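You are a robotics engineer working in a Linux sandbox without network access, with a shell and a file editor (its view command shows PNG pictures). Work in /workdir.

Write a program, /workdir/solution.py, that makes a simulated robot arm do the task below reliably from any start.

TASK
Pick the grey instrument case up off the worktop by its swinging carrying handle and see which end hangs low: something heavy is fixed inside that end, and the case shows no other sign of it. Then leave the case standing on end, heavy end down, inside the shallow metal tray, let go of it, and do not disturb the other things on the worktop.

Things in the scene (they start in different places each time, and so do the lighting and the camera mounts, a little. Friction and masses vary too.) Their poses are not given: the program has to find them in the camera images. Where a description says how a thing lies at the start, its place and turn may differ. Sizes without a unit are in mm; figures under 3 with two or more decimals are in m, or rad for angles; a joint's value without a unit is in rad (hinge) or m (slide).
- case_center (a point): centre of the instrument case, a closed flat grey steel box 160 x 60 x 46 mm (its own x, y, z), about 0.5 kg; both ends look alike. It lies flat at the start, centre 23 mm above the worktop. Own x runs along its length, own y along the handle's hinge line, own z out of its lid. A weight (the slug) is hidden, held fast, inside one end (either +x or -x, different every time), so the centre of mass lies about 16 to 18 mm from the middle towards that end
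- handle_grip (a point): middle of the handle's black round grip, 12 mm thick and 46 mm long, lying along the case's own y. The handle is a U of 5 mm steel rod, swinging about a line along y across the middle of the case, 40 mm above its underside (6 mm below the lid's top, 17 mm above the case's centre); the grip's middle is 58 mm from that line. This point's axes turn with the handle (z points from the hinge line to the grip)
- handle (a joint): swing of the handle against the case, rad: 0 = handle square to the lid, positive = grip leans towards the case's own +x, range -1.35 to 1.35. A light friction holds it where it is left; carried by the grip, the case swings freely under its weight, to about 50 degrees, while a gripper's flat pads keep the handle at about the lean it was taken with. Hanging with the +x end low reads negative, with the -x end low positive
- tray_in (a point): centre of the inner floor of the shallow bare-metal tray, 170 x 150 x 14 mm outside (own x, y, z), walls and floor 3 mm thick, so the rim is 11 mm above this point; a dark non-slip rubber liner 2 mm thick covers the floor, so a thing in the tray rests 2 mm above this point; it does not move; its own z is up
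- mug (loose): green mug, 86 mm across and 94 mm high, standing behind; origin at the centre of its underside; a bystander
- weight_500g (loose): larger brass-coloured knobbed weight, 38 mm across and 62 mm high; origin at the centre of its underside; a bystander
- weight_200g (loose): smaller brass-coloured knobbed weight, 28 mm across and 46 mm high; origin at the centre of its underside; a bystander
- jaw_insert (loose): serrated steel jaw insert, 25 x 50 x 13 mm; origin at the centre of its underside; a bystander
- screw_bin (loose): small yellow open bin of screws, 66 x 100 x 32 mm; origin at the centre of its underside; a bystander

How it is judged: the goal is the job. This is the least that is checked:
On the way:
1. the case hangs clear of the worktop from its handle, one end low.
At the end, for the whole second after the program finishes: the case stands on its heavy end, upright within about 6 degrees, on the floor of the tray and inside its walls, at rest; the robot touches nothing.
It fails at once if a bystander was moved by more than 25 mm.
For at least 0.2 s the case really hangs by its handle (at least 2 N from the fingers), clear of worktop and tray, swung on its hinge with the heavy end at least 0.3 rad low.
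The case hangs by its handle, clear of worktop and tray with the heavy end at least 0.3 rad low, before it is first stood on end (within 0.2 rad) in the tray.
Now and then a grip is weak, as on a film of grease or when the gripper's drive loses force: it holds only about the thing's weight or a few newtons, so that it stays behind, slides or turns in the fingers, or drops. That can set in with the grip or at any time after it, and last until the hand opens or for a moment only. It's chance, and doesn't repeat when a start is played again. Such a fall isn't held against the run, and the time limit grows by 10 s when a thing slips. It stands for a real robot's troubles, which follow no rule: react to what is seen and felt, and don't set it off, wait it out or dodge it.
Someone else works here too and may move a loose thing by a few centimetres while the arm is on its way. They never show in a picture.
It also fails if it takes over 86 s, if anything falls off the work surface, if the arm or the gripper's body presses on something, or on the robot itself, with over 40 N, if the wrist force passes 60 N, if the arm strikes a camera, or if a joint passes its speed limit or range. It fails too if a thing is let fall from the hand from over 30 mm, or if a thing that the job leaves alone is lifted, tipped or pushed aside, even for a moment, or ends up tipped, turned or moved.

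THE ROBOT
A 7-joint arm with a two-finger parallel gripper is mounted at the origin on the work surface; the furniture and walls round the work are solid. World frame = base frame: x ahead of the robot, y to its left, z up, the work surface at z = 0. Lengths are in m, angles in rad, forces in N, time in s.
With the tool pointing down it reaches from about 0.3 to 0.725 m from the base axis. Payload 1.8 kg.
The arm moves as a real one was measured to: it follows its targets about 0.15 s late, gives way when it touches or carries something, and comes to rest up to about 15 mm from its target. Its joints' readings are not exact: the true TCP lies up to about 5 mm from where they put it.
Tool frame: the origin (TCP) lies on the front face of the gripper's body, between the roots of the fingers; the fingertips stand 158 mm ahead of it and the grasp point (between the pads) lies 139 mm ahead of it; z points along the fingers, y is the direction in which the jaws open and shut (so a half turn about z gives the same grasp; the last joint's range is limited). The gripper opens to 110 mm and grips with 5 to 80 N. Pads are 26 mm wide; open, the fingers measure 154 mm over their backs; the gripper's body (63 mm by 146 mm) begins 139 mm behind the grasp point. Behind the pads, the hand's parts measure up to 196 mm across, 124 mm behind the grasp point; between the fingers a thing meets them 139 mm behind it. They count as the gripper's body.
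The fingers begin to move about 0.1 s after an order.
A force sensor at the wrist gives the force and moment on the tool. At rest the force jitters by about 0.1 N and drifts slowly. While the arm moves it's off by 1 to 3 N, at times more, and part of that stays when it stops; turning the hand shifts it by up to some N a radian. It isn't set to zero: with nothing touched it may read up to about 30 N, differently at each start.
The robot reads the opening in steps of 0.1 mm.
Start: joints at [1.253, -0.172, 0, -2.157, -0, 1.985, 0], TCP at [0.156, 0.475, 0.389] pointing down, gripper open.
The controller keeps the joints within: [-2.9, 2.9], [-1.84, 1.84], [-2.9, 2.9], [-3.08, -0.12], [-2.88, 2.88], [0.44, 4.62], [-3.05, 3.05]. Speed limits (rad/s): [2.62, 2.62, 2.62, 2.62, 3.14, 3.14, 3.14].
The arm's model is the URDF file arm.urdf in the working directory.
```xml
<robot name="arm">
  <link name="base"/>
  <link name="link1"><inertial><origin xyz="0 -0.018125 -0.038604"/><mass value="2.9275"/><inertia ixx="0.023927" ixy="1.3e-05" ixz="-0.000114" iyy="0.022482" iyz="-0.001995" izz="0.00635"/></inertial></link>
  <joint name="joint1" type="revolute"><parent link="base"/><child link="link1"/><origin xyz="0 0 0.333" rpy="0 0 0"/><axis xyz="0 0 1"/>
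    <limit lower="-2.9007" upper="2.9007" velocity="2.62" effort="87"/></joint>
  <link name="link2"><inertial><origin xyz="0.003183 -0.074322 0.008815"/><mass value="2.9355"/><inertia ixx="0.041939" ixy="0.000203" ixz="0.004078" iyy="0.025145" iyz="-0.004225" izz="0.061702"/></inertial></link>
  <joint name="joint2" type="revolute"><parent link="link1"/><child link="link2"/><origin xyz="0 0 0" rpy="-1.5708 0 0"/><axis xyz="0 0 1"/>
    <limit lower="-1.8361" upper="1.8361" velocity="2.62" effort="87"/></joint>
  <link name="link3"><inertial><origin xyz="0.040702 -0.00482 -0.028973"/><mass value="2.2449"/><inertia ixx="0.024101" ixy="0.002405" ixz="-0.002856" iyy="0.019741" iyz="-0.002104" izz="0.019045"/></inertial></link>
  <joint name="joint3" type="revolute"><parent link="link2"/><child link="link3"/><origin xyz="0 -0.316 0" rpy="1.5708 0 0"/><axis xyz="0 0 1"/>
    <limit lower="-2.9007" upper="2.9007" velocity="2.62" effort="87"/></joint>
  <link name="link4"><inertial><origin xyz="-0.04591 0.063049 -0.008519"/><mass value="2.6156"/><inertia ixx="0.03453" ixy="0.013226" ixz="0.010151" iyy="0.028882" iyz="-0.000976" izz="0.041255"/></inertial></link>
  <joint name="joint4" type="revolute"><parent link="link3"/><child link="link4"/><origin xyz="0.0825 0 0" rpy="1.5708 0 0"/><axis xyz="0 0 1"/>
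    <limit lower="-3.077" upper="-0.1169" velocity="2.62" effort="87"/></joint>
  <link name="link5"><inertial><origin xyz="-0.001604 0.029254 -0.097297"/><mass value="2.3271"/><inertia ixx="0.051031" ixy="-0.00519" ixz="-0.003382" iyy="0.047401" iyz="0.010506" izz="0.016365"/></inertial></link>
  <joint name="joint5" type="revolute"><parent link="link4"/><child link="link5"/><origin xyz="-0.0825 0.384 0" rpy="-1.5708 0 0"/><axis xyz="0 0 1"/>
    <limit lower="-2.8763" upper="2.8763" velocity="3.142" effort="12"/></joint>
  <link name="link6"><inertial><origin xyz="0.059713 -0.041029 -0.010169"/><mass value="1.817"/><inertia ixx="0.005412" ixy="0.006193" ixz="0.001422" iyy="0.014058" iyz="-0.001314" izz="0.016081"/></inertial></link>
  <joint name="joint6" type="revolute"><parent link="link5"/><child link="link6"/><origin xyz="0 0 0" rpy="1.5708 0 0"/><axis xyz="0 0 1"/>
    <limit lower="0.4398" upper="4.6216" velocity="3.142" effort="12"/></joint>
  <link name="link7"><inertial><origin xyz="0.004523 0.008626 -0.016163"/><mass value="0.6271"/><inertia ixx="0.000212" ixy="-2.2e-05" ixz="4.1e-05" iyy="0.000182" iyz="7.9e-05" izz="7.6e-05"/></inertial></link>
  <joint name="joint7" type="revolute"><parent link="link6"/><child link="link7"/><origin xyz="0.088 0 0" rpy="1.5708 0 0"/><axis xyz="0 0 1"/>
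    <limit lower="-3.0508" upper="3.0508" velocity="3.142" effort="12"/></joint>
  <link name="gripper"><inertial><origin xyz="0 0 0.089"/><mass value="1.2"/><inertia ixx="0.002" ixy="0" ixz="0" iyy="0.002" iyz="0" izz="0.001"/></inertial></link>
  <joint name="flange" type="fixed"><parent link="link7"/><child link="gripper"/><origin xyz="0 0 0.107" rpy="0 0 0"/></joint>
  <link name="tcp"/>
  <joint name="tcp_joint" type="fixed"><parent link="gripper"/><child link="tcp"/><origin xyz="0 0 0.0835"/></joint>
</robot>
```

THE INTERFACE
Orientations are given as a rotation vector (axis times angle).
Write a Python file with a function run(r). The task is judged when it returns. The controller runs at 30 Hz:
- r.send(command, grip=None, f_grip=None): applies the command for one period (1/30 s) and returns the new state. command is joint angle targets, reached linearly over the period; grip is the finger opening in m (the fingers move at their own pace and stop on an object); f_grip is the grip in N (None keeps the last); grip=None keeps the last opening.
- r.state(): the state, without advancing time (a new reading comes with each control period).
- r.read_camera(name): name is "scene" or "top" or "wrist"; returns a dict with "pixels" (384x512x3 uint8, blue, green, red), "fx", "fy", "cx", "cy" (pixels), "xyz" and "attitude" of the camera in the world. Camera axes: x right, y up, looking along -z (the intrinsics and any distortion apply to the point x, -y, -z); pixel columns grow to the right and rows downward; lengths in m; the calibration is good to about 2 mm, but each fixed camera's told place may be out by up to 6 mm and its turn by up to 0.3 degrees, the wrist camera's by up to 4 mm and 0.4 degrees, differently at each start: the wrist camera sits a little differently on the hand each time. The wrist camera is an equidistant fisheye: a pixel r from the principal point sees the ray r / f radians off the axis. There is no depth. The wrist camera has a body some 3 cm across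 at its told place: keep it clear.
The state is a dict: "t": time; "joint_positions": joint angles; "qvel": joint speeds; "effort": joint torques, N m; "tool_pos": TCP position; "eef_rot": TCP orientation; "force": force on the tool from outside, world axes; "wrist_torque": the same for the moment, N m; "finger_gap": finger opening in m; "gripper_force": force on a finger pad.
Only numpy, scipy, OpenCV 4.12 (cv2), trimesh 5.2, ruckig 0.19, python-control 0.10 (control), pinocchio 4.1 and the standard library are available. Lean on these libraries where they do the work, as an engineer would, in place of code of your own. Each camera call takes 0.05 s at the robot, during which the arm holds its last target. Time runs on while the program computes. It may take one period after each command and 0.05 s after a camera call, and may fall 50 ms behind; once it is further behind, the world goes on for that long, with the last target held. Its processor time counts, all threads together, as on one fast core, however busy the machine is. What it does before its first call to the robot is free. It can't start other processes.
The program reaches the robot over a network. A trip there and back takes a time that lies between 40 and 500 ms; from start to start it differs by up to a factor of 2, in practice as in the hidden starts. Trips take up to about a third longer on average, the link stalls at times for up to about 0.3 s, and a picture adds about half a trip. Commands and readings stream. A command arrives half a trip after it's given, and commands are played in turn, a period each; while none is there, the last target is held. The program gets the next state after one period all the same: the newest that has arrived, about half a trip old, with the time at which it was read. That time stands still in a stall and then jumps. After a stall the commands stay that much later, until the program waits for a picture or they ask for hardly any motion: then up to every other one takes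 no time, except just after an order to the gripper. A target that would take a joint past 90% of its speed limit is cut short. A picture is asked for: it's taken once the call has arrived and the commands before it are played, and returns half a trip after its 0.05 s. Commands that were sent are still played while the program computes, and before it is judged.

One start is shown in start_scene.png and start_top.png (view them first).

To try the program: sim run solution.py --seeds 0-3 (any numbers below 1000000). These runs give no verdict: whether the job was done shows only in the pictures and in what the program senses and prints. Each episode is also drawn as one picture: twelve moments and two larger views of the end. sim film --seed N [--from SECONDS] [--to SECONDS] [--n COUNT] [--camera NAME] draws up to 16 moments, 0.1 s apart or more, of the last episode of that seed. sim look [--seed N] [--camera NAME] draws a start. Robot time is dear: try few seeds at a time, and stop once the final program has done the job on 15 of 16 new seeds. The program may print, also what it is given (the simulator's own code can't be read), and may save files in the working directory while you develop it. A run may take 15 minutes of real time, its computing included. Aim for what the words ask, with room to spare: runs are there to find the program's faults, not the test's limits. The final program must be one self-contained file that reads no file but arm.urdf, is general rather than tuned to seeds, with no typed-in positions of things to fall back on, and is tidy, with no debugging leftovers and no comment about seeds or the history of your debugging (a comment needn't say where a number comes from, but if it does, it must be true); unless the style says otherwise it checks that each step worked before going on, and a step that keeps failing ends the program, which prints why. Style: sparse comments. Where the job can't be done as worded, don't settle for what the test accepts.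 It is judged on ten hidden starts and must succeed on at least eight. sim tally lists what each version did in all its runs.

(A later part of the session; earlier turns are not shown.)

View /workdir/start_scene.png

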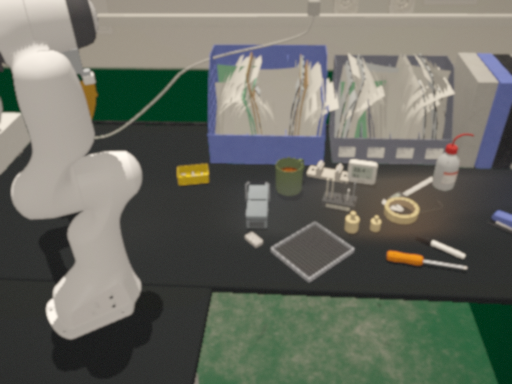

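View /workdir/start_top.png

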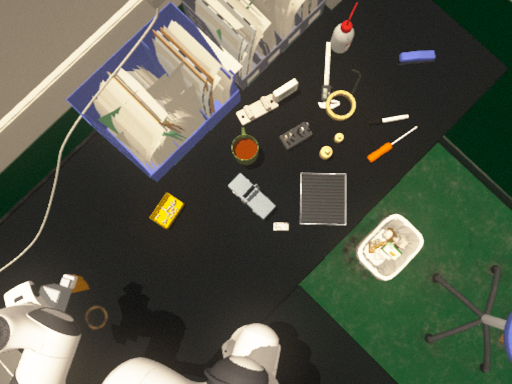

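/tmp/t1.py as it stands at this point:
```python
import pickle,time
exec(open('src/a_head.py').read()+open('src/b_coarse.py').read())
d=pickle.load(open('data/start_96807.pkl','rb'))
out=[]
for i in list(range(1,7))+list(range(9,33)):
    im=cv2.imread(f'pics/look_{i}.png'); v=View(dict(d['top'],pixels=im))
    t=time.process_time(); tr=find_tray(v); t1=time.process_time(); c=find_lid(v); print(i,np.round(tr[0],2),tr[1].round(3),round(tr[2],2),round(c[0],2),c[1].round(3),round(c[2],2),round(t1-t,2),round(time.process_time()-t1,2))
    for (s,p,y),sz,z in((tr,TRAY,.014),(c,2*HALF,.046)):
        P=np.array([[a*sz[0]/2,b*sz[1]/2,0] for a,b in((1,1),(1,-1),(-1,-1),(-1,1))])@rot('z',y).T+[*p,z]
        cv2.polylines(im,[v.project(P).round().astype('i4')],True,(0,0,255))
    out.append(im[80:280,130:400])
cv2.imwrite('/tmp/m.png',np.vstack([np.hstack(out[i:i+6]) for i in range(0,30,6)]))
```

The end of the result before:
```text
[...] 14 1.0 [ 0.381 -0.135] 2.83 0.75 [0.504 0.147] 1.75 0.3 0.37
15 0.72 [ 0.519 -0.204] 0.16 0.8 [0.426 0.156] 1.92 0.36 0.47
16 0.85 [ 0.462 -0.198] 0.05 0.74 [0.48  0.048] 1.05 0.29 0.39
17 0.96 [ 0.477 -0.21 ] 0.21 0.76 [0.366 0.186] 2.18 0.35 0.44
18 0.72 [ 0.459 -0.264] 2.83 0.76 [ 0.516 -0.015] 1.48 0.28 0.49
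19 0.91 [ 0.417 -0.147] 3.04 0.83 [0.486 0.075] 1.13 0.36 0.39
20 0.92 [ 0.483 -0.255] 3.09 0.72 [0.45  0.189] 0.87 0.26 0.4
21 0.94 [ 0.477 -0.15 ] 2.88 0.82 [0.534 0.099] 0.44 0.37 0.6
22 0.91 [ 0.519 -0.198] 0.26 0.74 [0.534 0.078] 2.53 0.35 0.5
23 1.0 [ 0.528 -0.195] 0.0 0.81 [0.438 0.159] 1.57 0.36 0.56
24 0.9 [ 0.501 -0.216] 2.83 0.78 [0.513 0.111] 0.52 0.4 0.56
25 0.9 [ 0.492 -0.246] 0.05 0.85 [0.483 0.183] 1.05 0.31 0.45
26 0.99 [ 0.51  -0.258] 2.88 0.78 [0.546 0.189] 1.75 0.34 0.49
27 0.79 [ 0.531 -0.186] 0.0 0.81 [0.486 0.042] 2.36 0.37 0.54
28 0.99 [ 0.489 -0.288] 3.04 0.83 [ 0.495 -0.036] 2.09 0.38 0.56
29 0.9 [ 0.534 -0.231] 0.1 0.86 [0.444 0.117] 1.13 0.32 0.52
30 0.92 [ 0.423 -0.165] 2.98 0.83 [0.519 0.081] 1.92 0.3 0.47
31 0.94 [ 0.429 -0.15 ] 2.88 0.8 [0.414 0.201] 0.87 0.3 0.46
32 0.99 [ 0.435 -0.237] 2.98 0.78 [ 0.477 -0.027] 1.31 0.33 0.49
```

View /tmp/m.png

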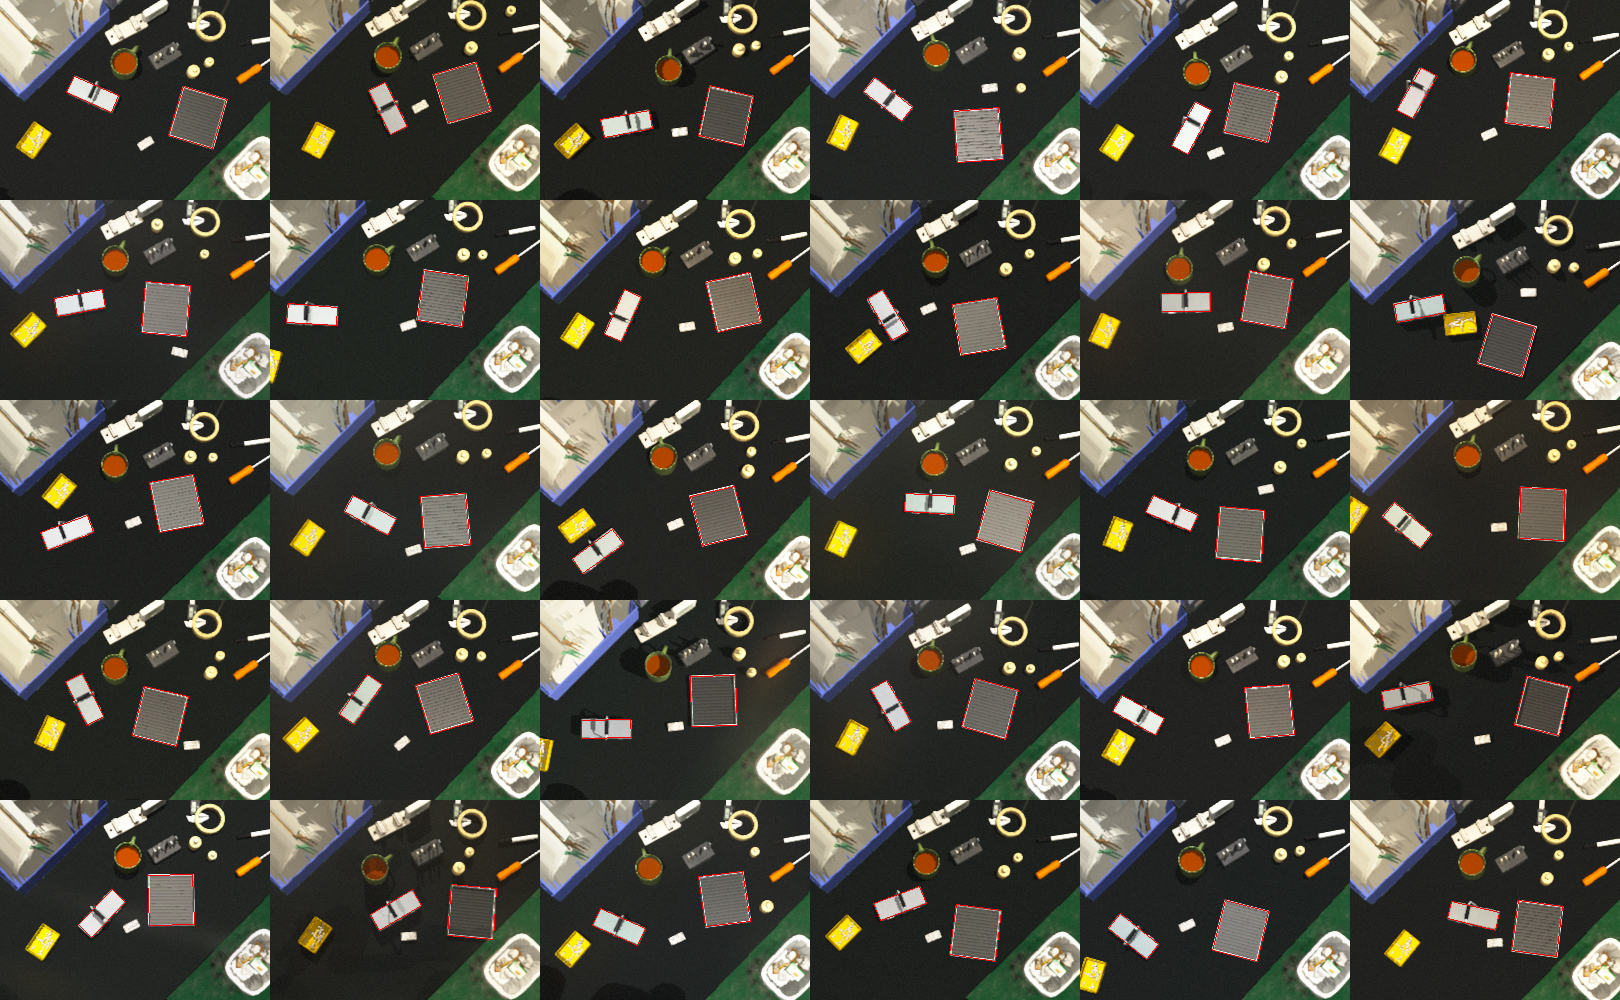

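```bash
cd /workdir; cat > /tmp/arm0.py <<'E'
import pickle
DOWN = np.array([[0.0, 1, 0], [1, 0, 0], [0, 0, -1]])
def tool_rotation(pose): return rot("z", pose[3]) @ rot("y", pose[4]) @ DOWN
class Arm:
    def __init__(s,r):
        s.model=pin.buildModelFromUrdf('arm.urdf'); s.data=s.model.createData(); s.fid=s.model.getFrameId('tcp')
        s.r=r; s.state=r.state(); s.q=np.array(s.state['joint_positions']); s.log=[]; s.shots=[]
        s.pose=s.measured(); s.bias=np.zeros(7)
    def measured(s):
        R=Rotation.from_rotvec(s.state['eef_rot']).as_matrix()
        return np.r_[s.state['tool_pos']+GRASP*R[:,2],np.arctan2(-R[0,0],R[1,0]),np.arctan2(-R[2,1],-R[2,2])]
    def ik(s,pose,q):
        R=tool_rotation(pose); p=pose[:3]-GRASP*R[:,2]; q=q.copy()
        for i in range(20):
            J=pin.computeFrameJacobian(s.model,s.data,q,s.fid,pin.LOCAL_WORLD_ALIGNED); M=pin.updateFramePlacement(s.model,s.data,s.fid)
            e=np.r_[p-M.translation,pin.log3(R@M.rotation.T)]
            if abs(e).max()<1e-5:break
            q+=J.T@np.linalg.solve(J@J.T+1e-5*np.eye(6),e)
        return q
    def step(s,**k):
        s.state=s.r.send(s.q+s.bias,**k); s.log.append((s.q.copy(),s.bias.copy(),s.pose.copy(),s.measured(),s.state))
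    def path(s,f,T):
        n=int(T/DT)
        for i in range(1,n+1):
            u=i/n; s.pose=f(u**3*(10-15*u+6*u*u)); s.q=s.ik(s.pose,s.q); s.step()
    def move(s,g,T):
        a=s.pose.copy(); g=np.array(g); s.path(lambda u:a+u*(g-a),T)
    def hold(s,T,**k):
        s.step(**k)
        for i in range(int(T/DT)): s.step()
    def settle(s,n=2):
        for i in range(n+1):
            s.hold(0.9); print('  err',((s.measured()-s.pose)*1e3).round(1),((s.state['joint_positions']-s.q)*1e3).round(1),s.state['force'].round(1))
            if i<n: s.bias+=s.q-s.state['joint_positions']
    def shoot(s,tag,names=('wrist','scene','top')):
        d={n:s.r.read_camera(n) for n in names}; s.state=s.r.state(); s.shots.append((tag,d,s.state)); return d
def run(r):
    a=Arm(r); d=a.shoot('start'); top=View(d['top'])
    tr=find_tray(top); _,c,y=find_lid(top); az=np.arctan2(c[1],c[0])-np.pi/2; y=az+wrap(y-az,np.pi)
    a.move([*c,0.19,y,0],2.5); a.settle(); a.shoot('hover')
    a.hold(0,grip=0.08);a.move([*c,0.098,y,0],1.2); a.settle(1); a.shoot('down',['wrist'])
    a.hold(1.5,grip=0,f_grip=40); print(a.state['finger_gap'],a.state['gripper_force']);a.shoot('closed',['wrist'])
    a.move([*c,0.19,y,0],2.5); a.settle(1); a.shoot('hang'); a.hold(1); a.shoot('hang2',['wrist'])
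    a.move([*tr[1],0.19,-np.pi/2,0],2.5); a.settle(1); a.shoot('over')
    a.move([*tr[1],0.143,-np.pi/2,0],3); a.settle(0); a.shoot('touch')
    pickle.dump((a.log,a.shots,tr,c,y),open('data/p1.pkl','wb'))
E
cat src/a_head.py src/b_coarse.py /tmp/arm0.py > probe1.py; sim run probe1.py --seeds 3
python3 -c "
import pickle,cv2,numpy as np
import matplotlib; matplotlib.use('Agg'); import matplotlib.pyplot as P
log,shots,*_=pickle.load(open('data/p1.pkl','rb'))
im=[d['wrist']['pixels'] for t,d,s in shots[1:]]+[shots[4][1]['scene']['pixels'],shots[-1][1]['scene']['pixels']]
cv2.imwrite('/tmp/m.png',np.vstack([np.hstack(im[i:i+3]) for i in range(0,9,3)]))
f,a=P.subplots(5,figsize=(16,13),sharex=True);t=[l[4]['t'] for l in log]
a[0].plot(t,[l[2][:3] for l in log],'--');a[0].plot(t,[l[3][:3] for l in log]);a[1].plot(t,[l[4]['force']-log[0][4]['force'] for l in log]);a[2].plot(t,[l[4]['wrist_torque']-log[0][4]['wrist_torque'] for l in log]);a[3].plot(t,[[l[4]['finger_gap']*1e3,l[4]['gripper_force']] for l in log]);a[4].plot(t,[(l[3]-l[2])[:3]*1e3 for l in log]);a[4].set_ylim(-20,20)
[x.grid() for x in a];P.tight_layout();P.savefig('/tmp/m2.png')"
```

View /tmp/m.png

View /tmp/m2.png

```text
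seed 3: ran (28.62 s, 0.48 s of it while the program computed)
  peaks (forces smoothed over 0.04 s; joint_speed as a share of its limit): {'wrist_N': 7.0, 'joint_speed': 0.25}
  printed:
      err [ -4.   -3.2  -2.1  28.2 -10.7] [  0.7  -8.3   2.  -13.8 -18.    1.8 -15.9] [ 3.9 -0.1 -0. ]
      err [-0.3  0.6  0.3  0.8  1.6] [ 0.7 -2.5  0.5 -2.4 -0.7  1.8  0.7] [ 4.3 -0.1 -0.1]
      err [ 0.2 -0.   0.1 -0.8  1.3] [ 0.  -0.9 -0.2 -1.2 -0.2  1.8  0.8] [ 4.8 -0.1  0.1]
      err [  2.   -1.6  -0.5 -39.  -19.8] [  4.4  18.8  -4.5  25.5  -5.7 -24.7  44.1] [ 4.2 -0.4 -0.1]
      err [ 3.3 -1.1 -1.8 -1.2 -6.7] [ 2.7 15.6 -4.5 14.8  2.  -5.2 -1.2] [ 4.2 -0.3  0.3]
    0.008525999999999999 40.04000111395726
      err [  5.8   6.4 -10.7  26.8  40.2] [ -6.2   9.8  -0.8 -25.4  41.6  61.3 -56.8] [ 4.  -0.3 -5.3]
      err [-0.2 -0.8  2.9  2.   1.8] [-5.4 -4.9  3.3  2.5  0.6 -6.5 -4.4] [ 4.9 -0.6 -5.1]
      err [ -0.6  -4.2   1.5 -41.7  -9.5] [ -2.1  11.9   2.   13.6  -1.2 -13.3  38. ] [ 4.5 -0.1 -5.1]
      err [-3.2 -0.8  0.3 -0.1 -1.4] [ -2.1   0.7   2.1   3.2  -1.2 -13.3  -0.5] [ 4.4 -0.2 -4.8]
      err [-10.9   0.5   4.9   5.9  -0. ] [-11.9 -24.   14.6   0.8 -15.5 -47.6   5. ] [ 4.3 -0.3 -3.6]
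seed 3 drawn, picture: /workdir/pics/film_2_3.png
1 run
```

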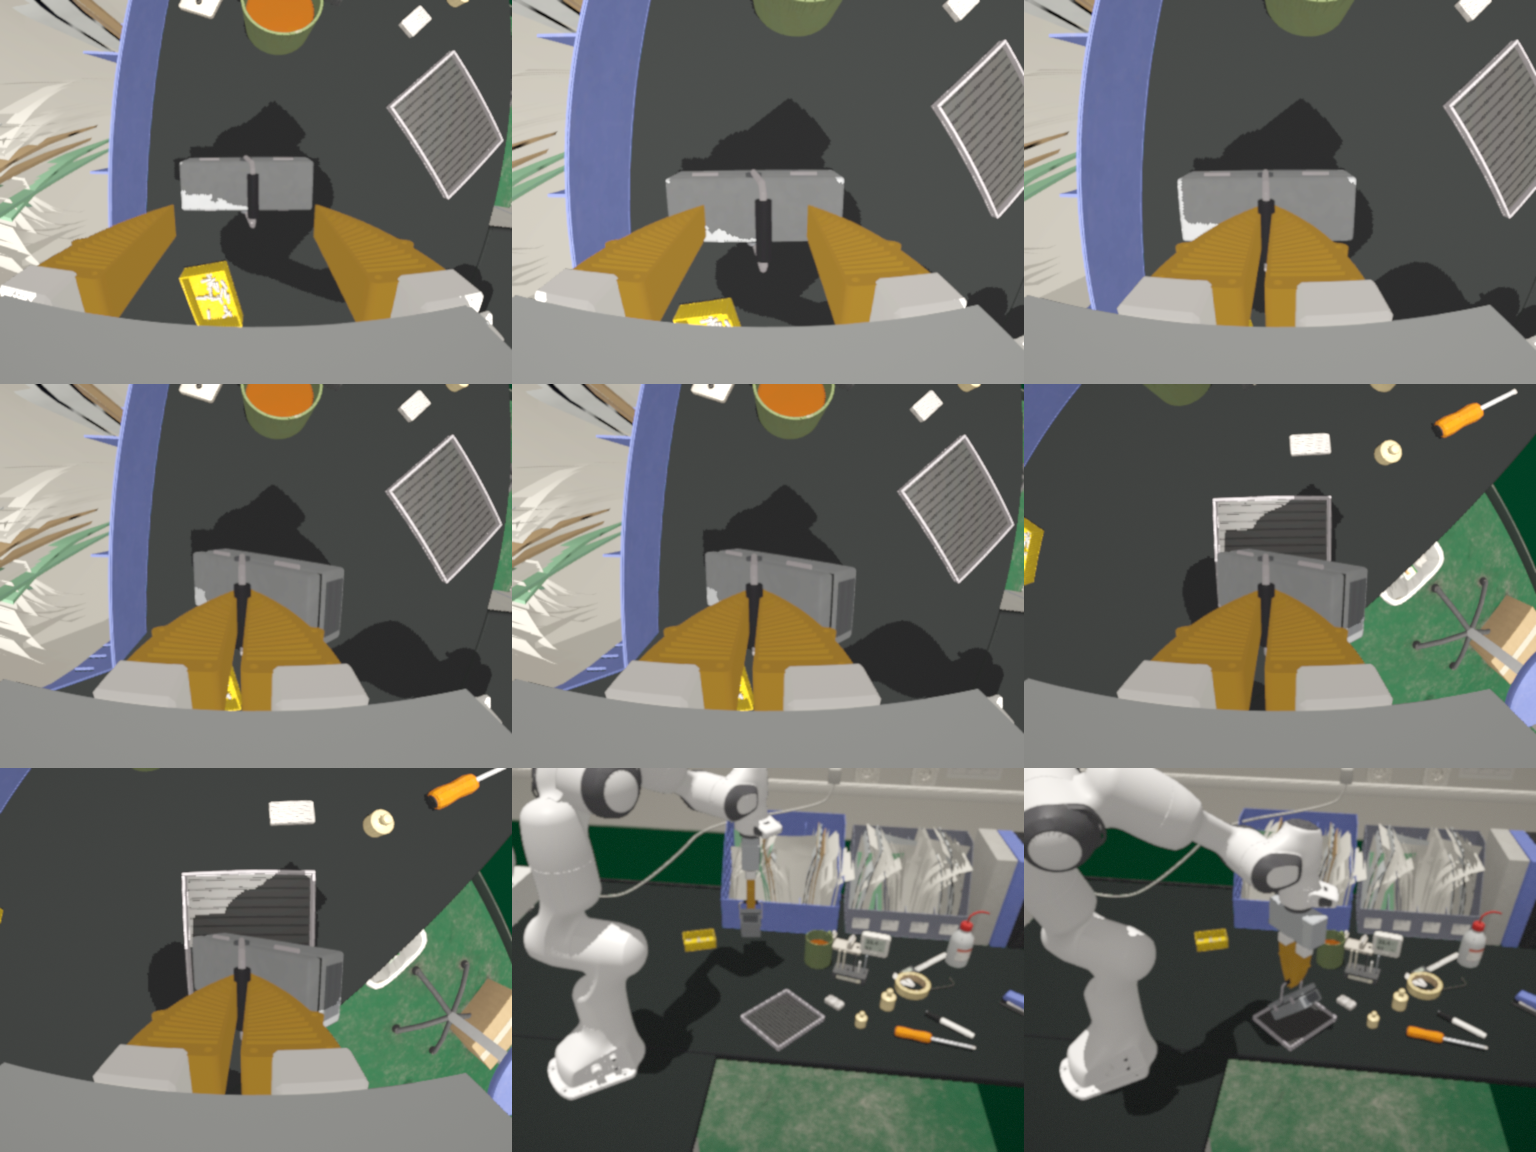

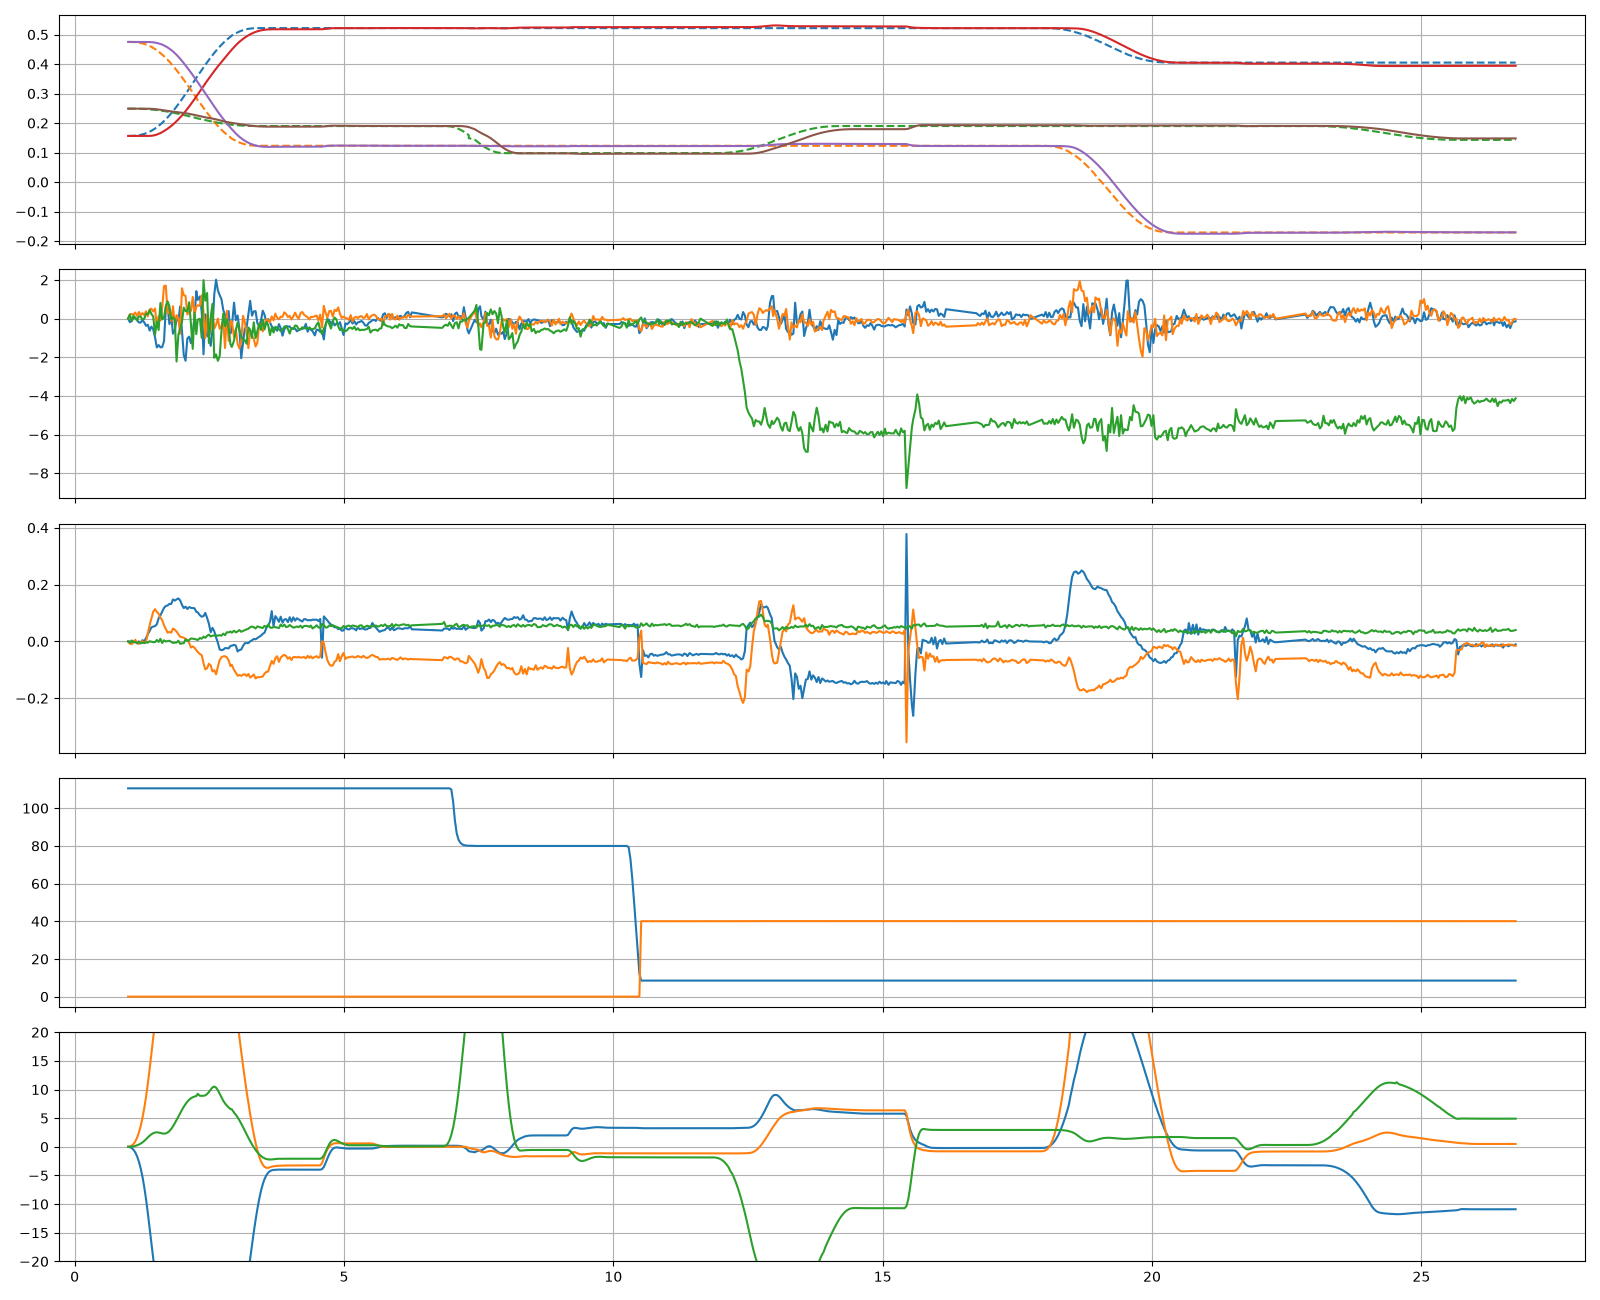

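```bash
cd /workdir; python3 -c "
import pickle,cv2,numpy as np
import matplotlib; matplotlib.use('Agg'); import matplotlib.pyplot as P
from scipy.spatial.transform import Rotation as R
log,shots,*_=pickle.load(open('data/p1.pkl','rb'))
c=np.array([l[0]+l[1] for l in log]);m=np.array([l[4]['joint_positions'] for l in log]);v=np.array([l[4]['qvel'] for l in log]);t=np.array([l[4]['t'] for l in log])
f,a=P.subplots(7,figsize=(16,14),sharex=True)
for j in range(7):
  for k in (7,9): a[j].plot(t[k:],(c[:-k,j]-m[k:,j])*1e3)
  a[j].plot(t,v[:,j]*100,'k',lw=.5);a[j].set_ylim(-50,50);a[j].grid()
P.tight_layout();P.savefig('/tmp/m2.png')
for tag,d,s in shots:
  Rt=R.from_rotvec(s['eef_rot']).as_matrix();w=d['wrist']; print(tag,Rt.T@(w['xyz']-s['tool_pos']),R.from_matrix(Rt.T@R.from_rotvec(w['attitude']).as_matrix()).as_rotvec())
im=[cv2.resize(shots[i][1]['wrist']['pixels'][110:290,130:370],None,fx=4,fy=4,interpolation=cv2.INTER_CUBIC) for i in (1,2,4,7)]
cv2.imwrite('/tmp/m.png',np.vstack([np.hstack(im[:2]),np.hstack(im[2:])]))
"
```

View /tmp/m2.png

View /tmp/m.png

```text
start [ 0.07195252  0.01103833 -0.06436398] [2.10705162 2.10743339 0.22779653]
hover [ 0.07194776  0.01103265 -0.0643621 ] [2.10705673 2.10741947 0.22780227]
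down [ 0.07194929  0.01103045 -0.0643674 ] [2.10706841 2.10743431 0.22781192]
closed [ 0.07195345  0.01103662 -0.06436461] [2.10706186 2.10743193 0.227799  ]
hang [ 0.07195596  0.01104028 -0.0643674 ] [2.1070651  2.10742963 0.22780177]
hang2 [ 0.07195457  0.01103806 -0.06436786] [2.10705706 2.10744628 0.2278188 ]
over [ 0.07195602  0.01103188 -0.06436652] [2.1070542  2.10743735 0.22779309]
touch [ 0.07195344  0.01103288 -0.06436548] [2.10706222 2.10742549 0.22780472]
```

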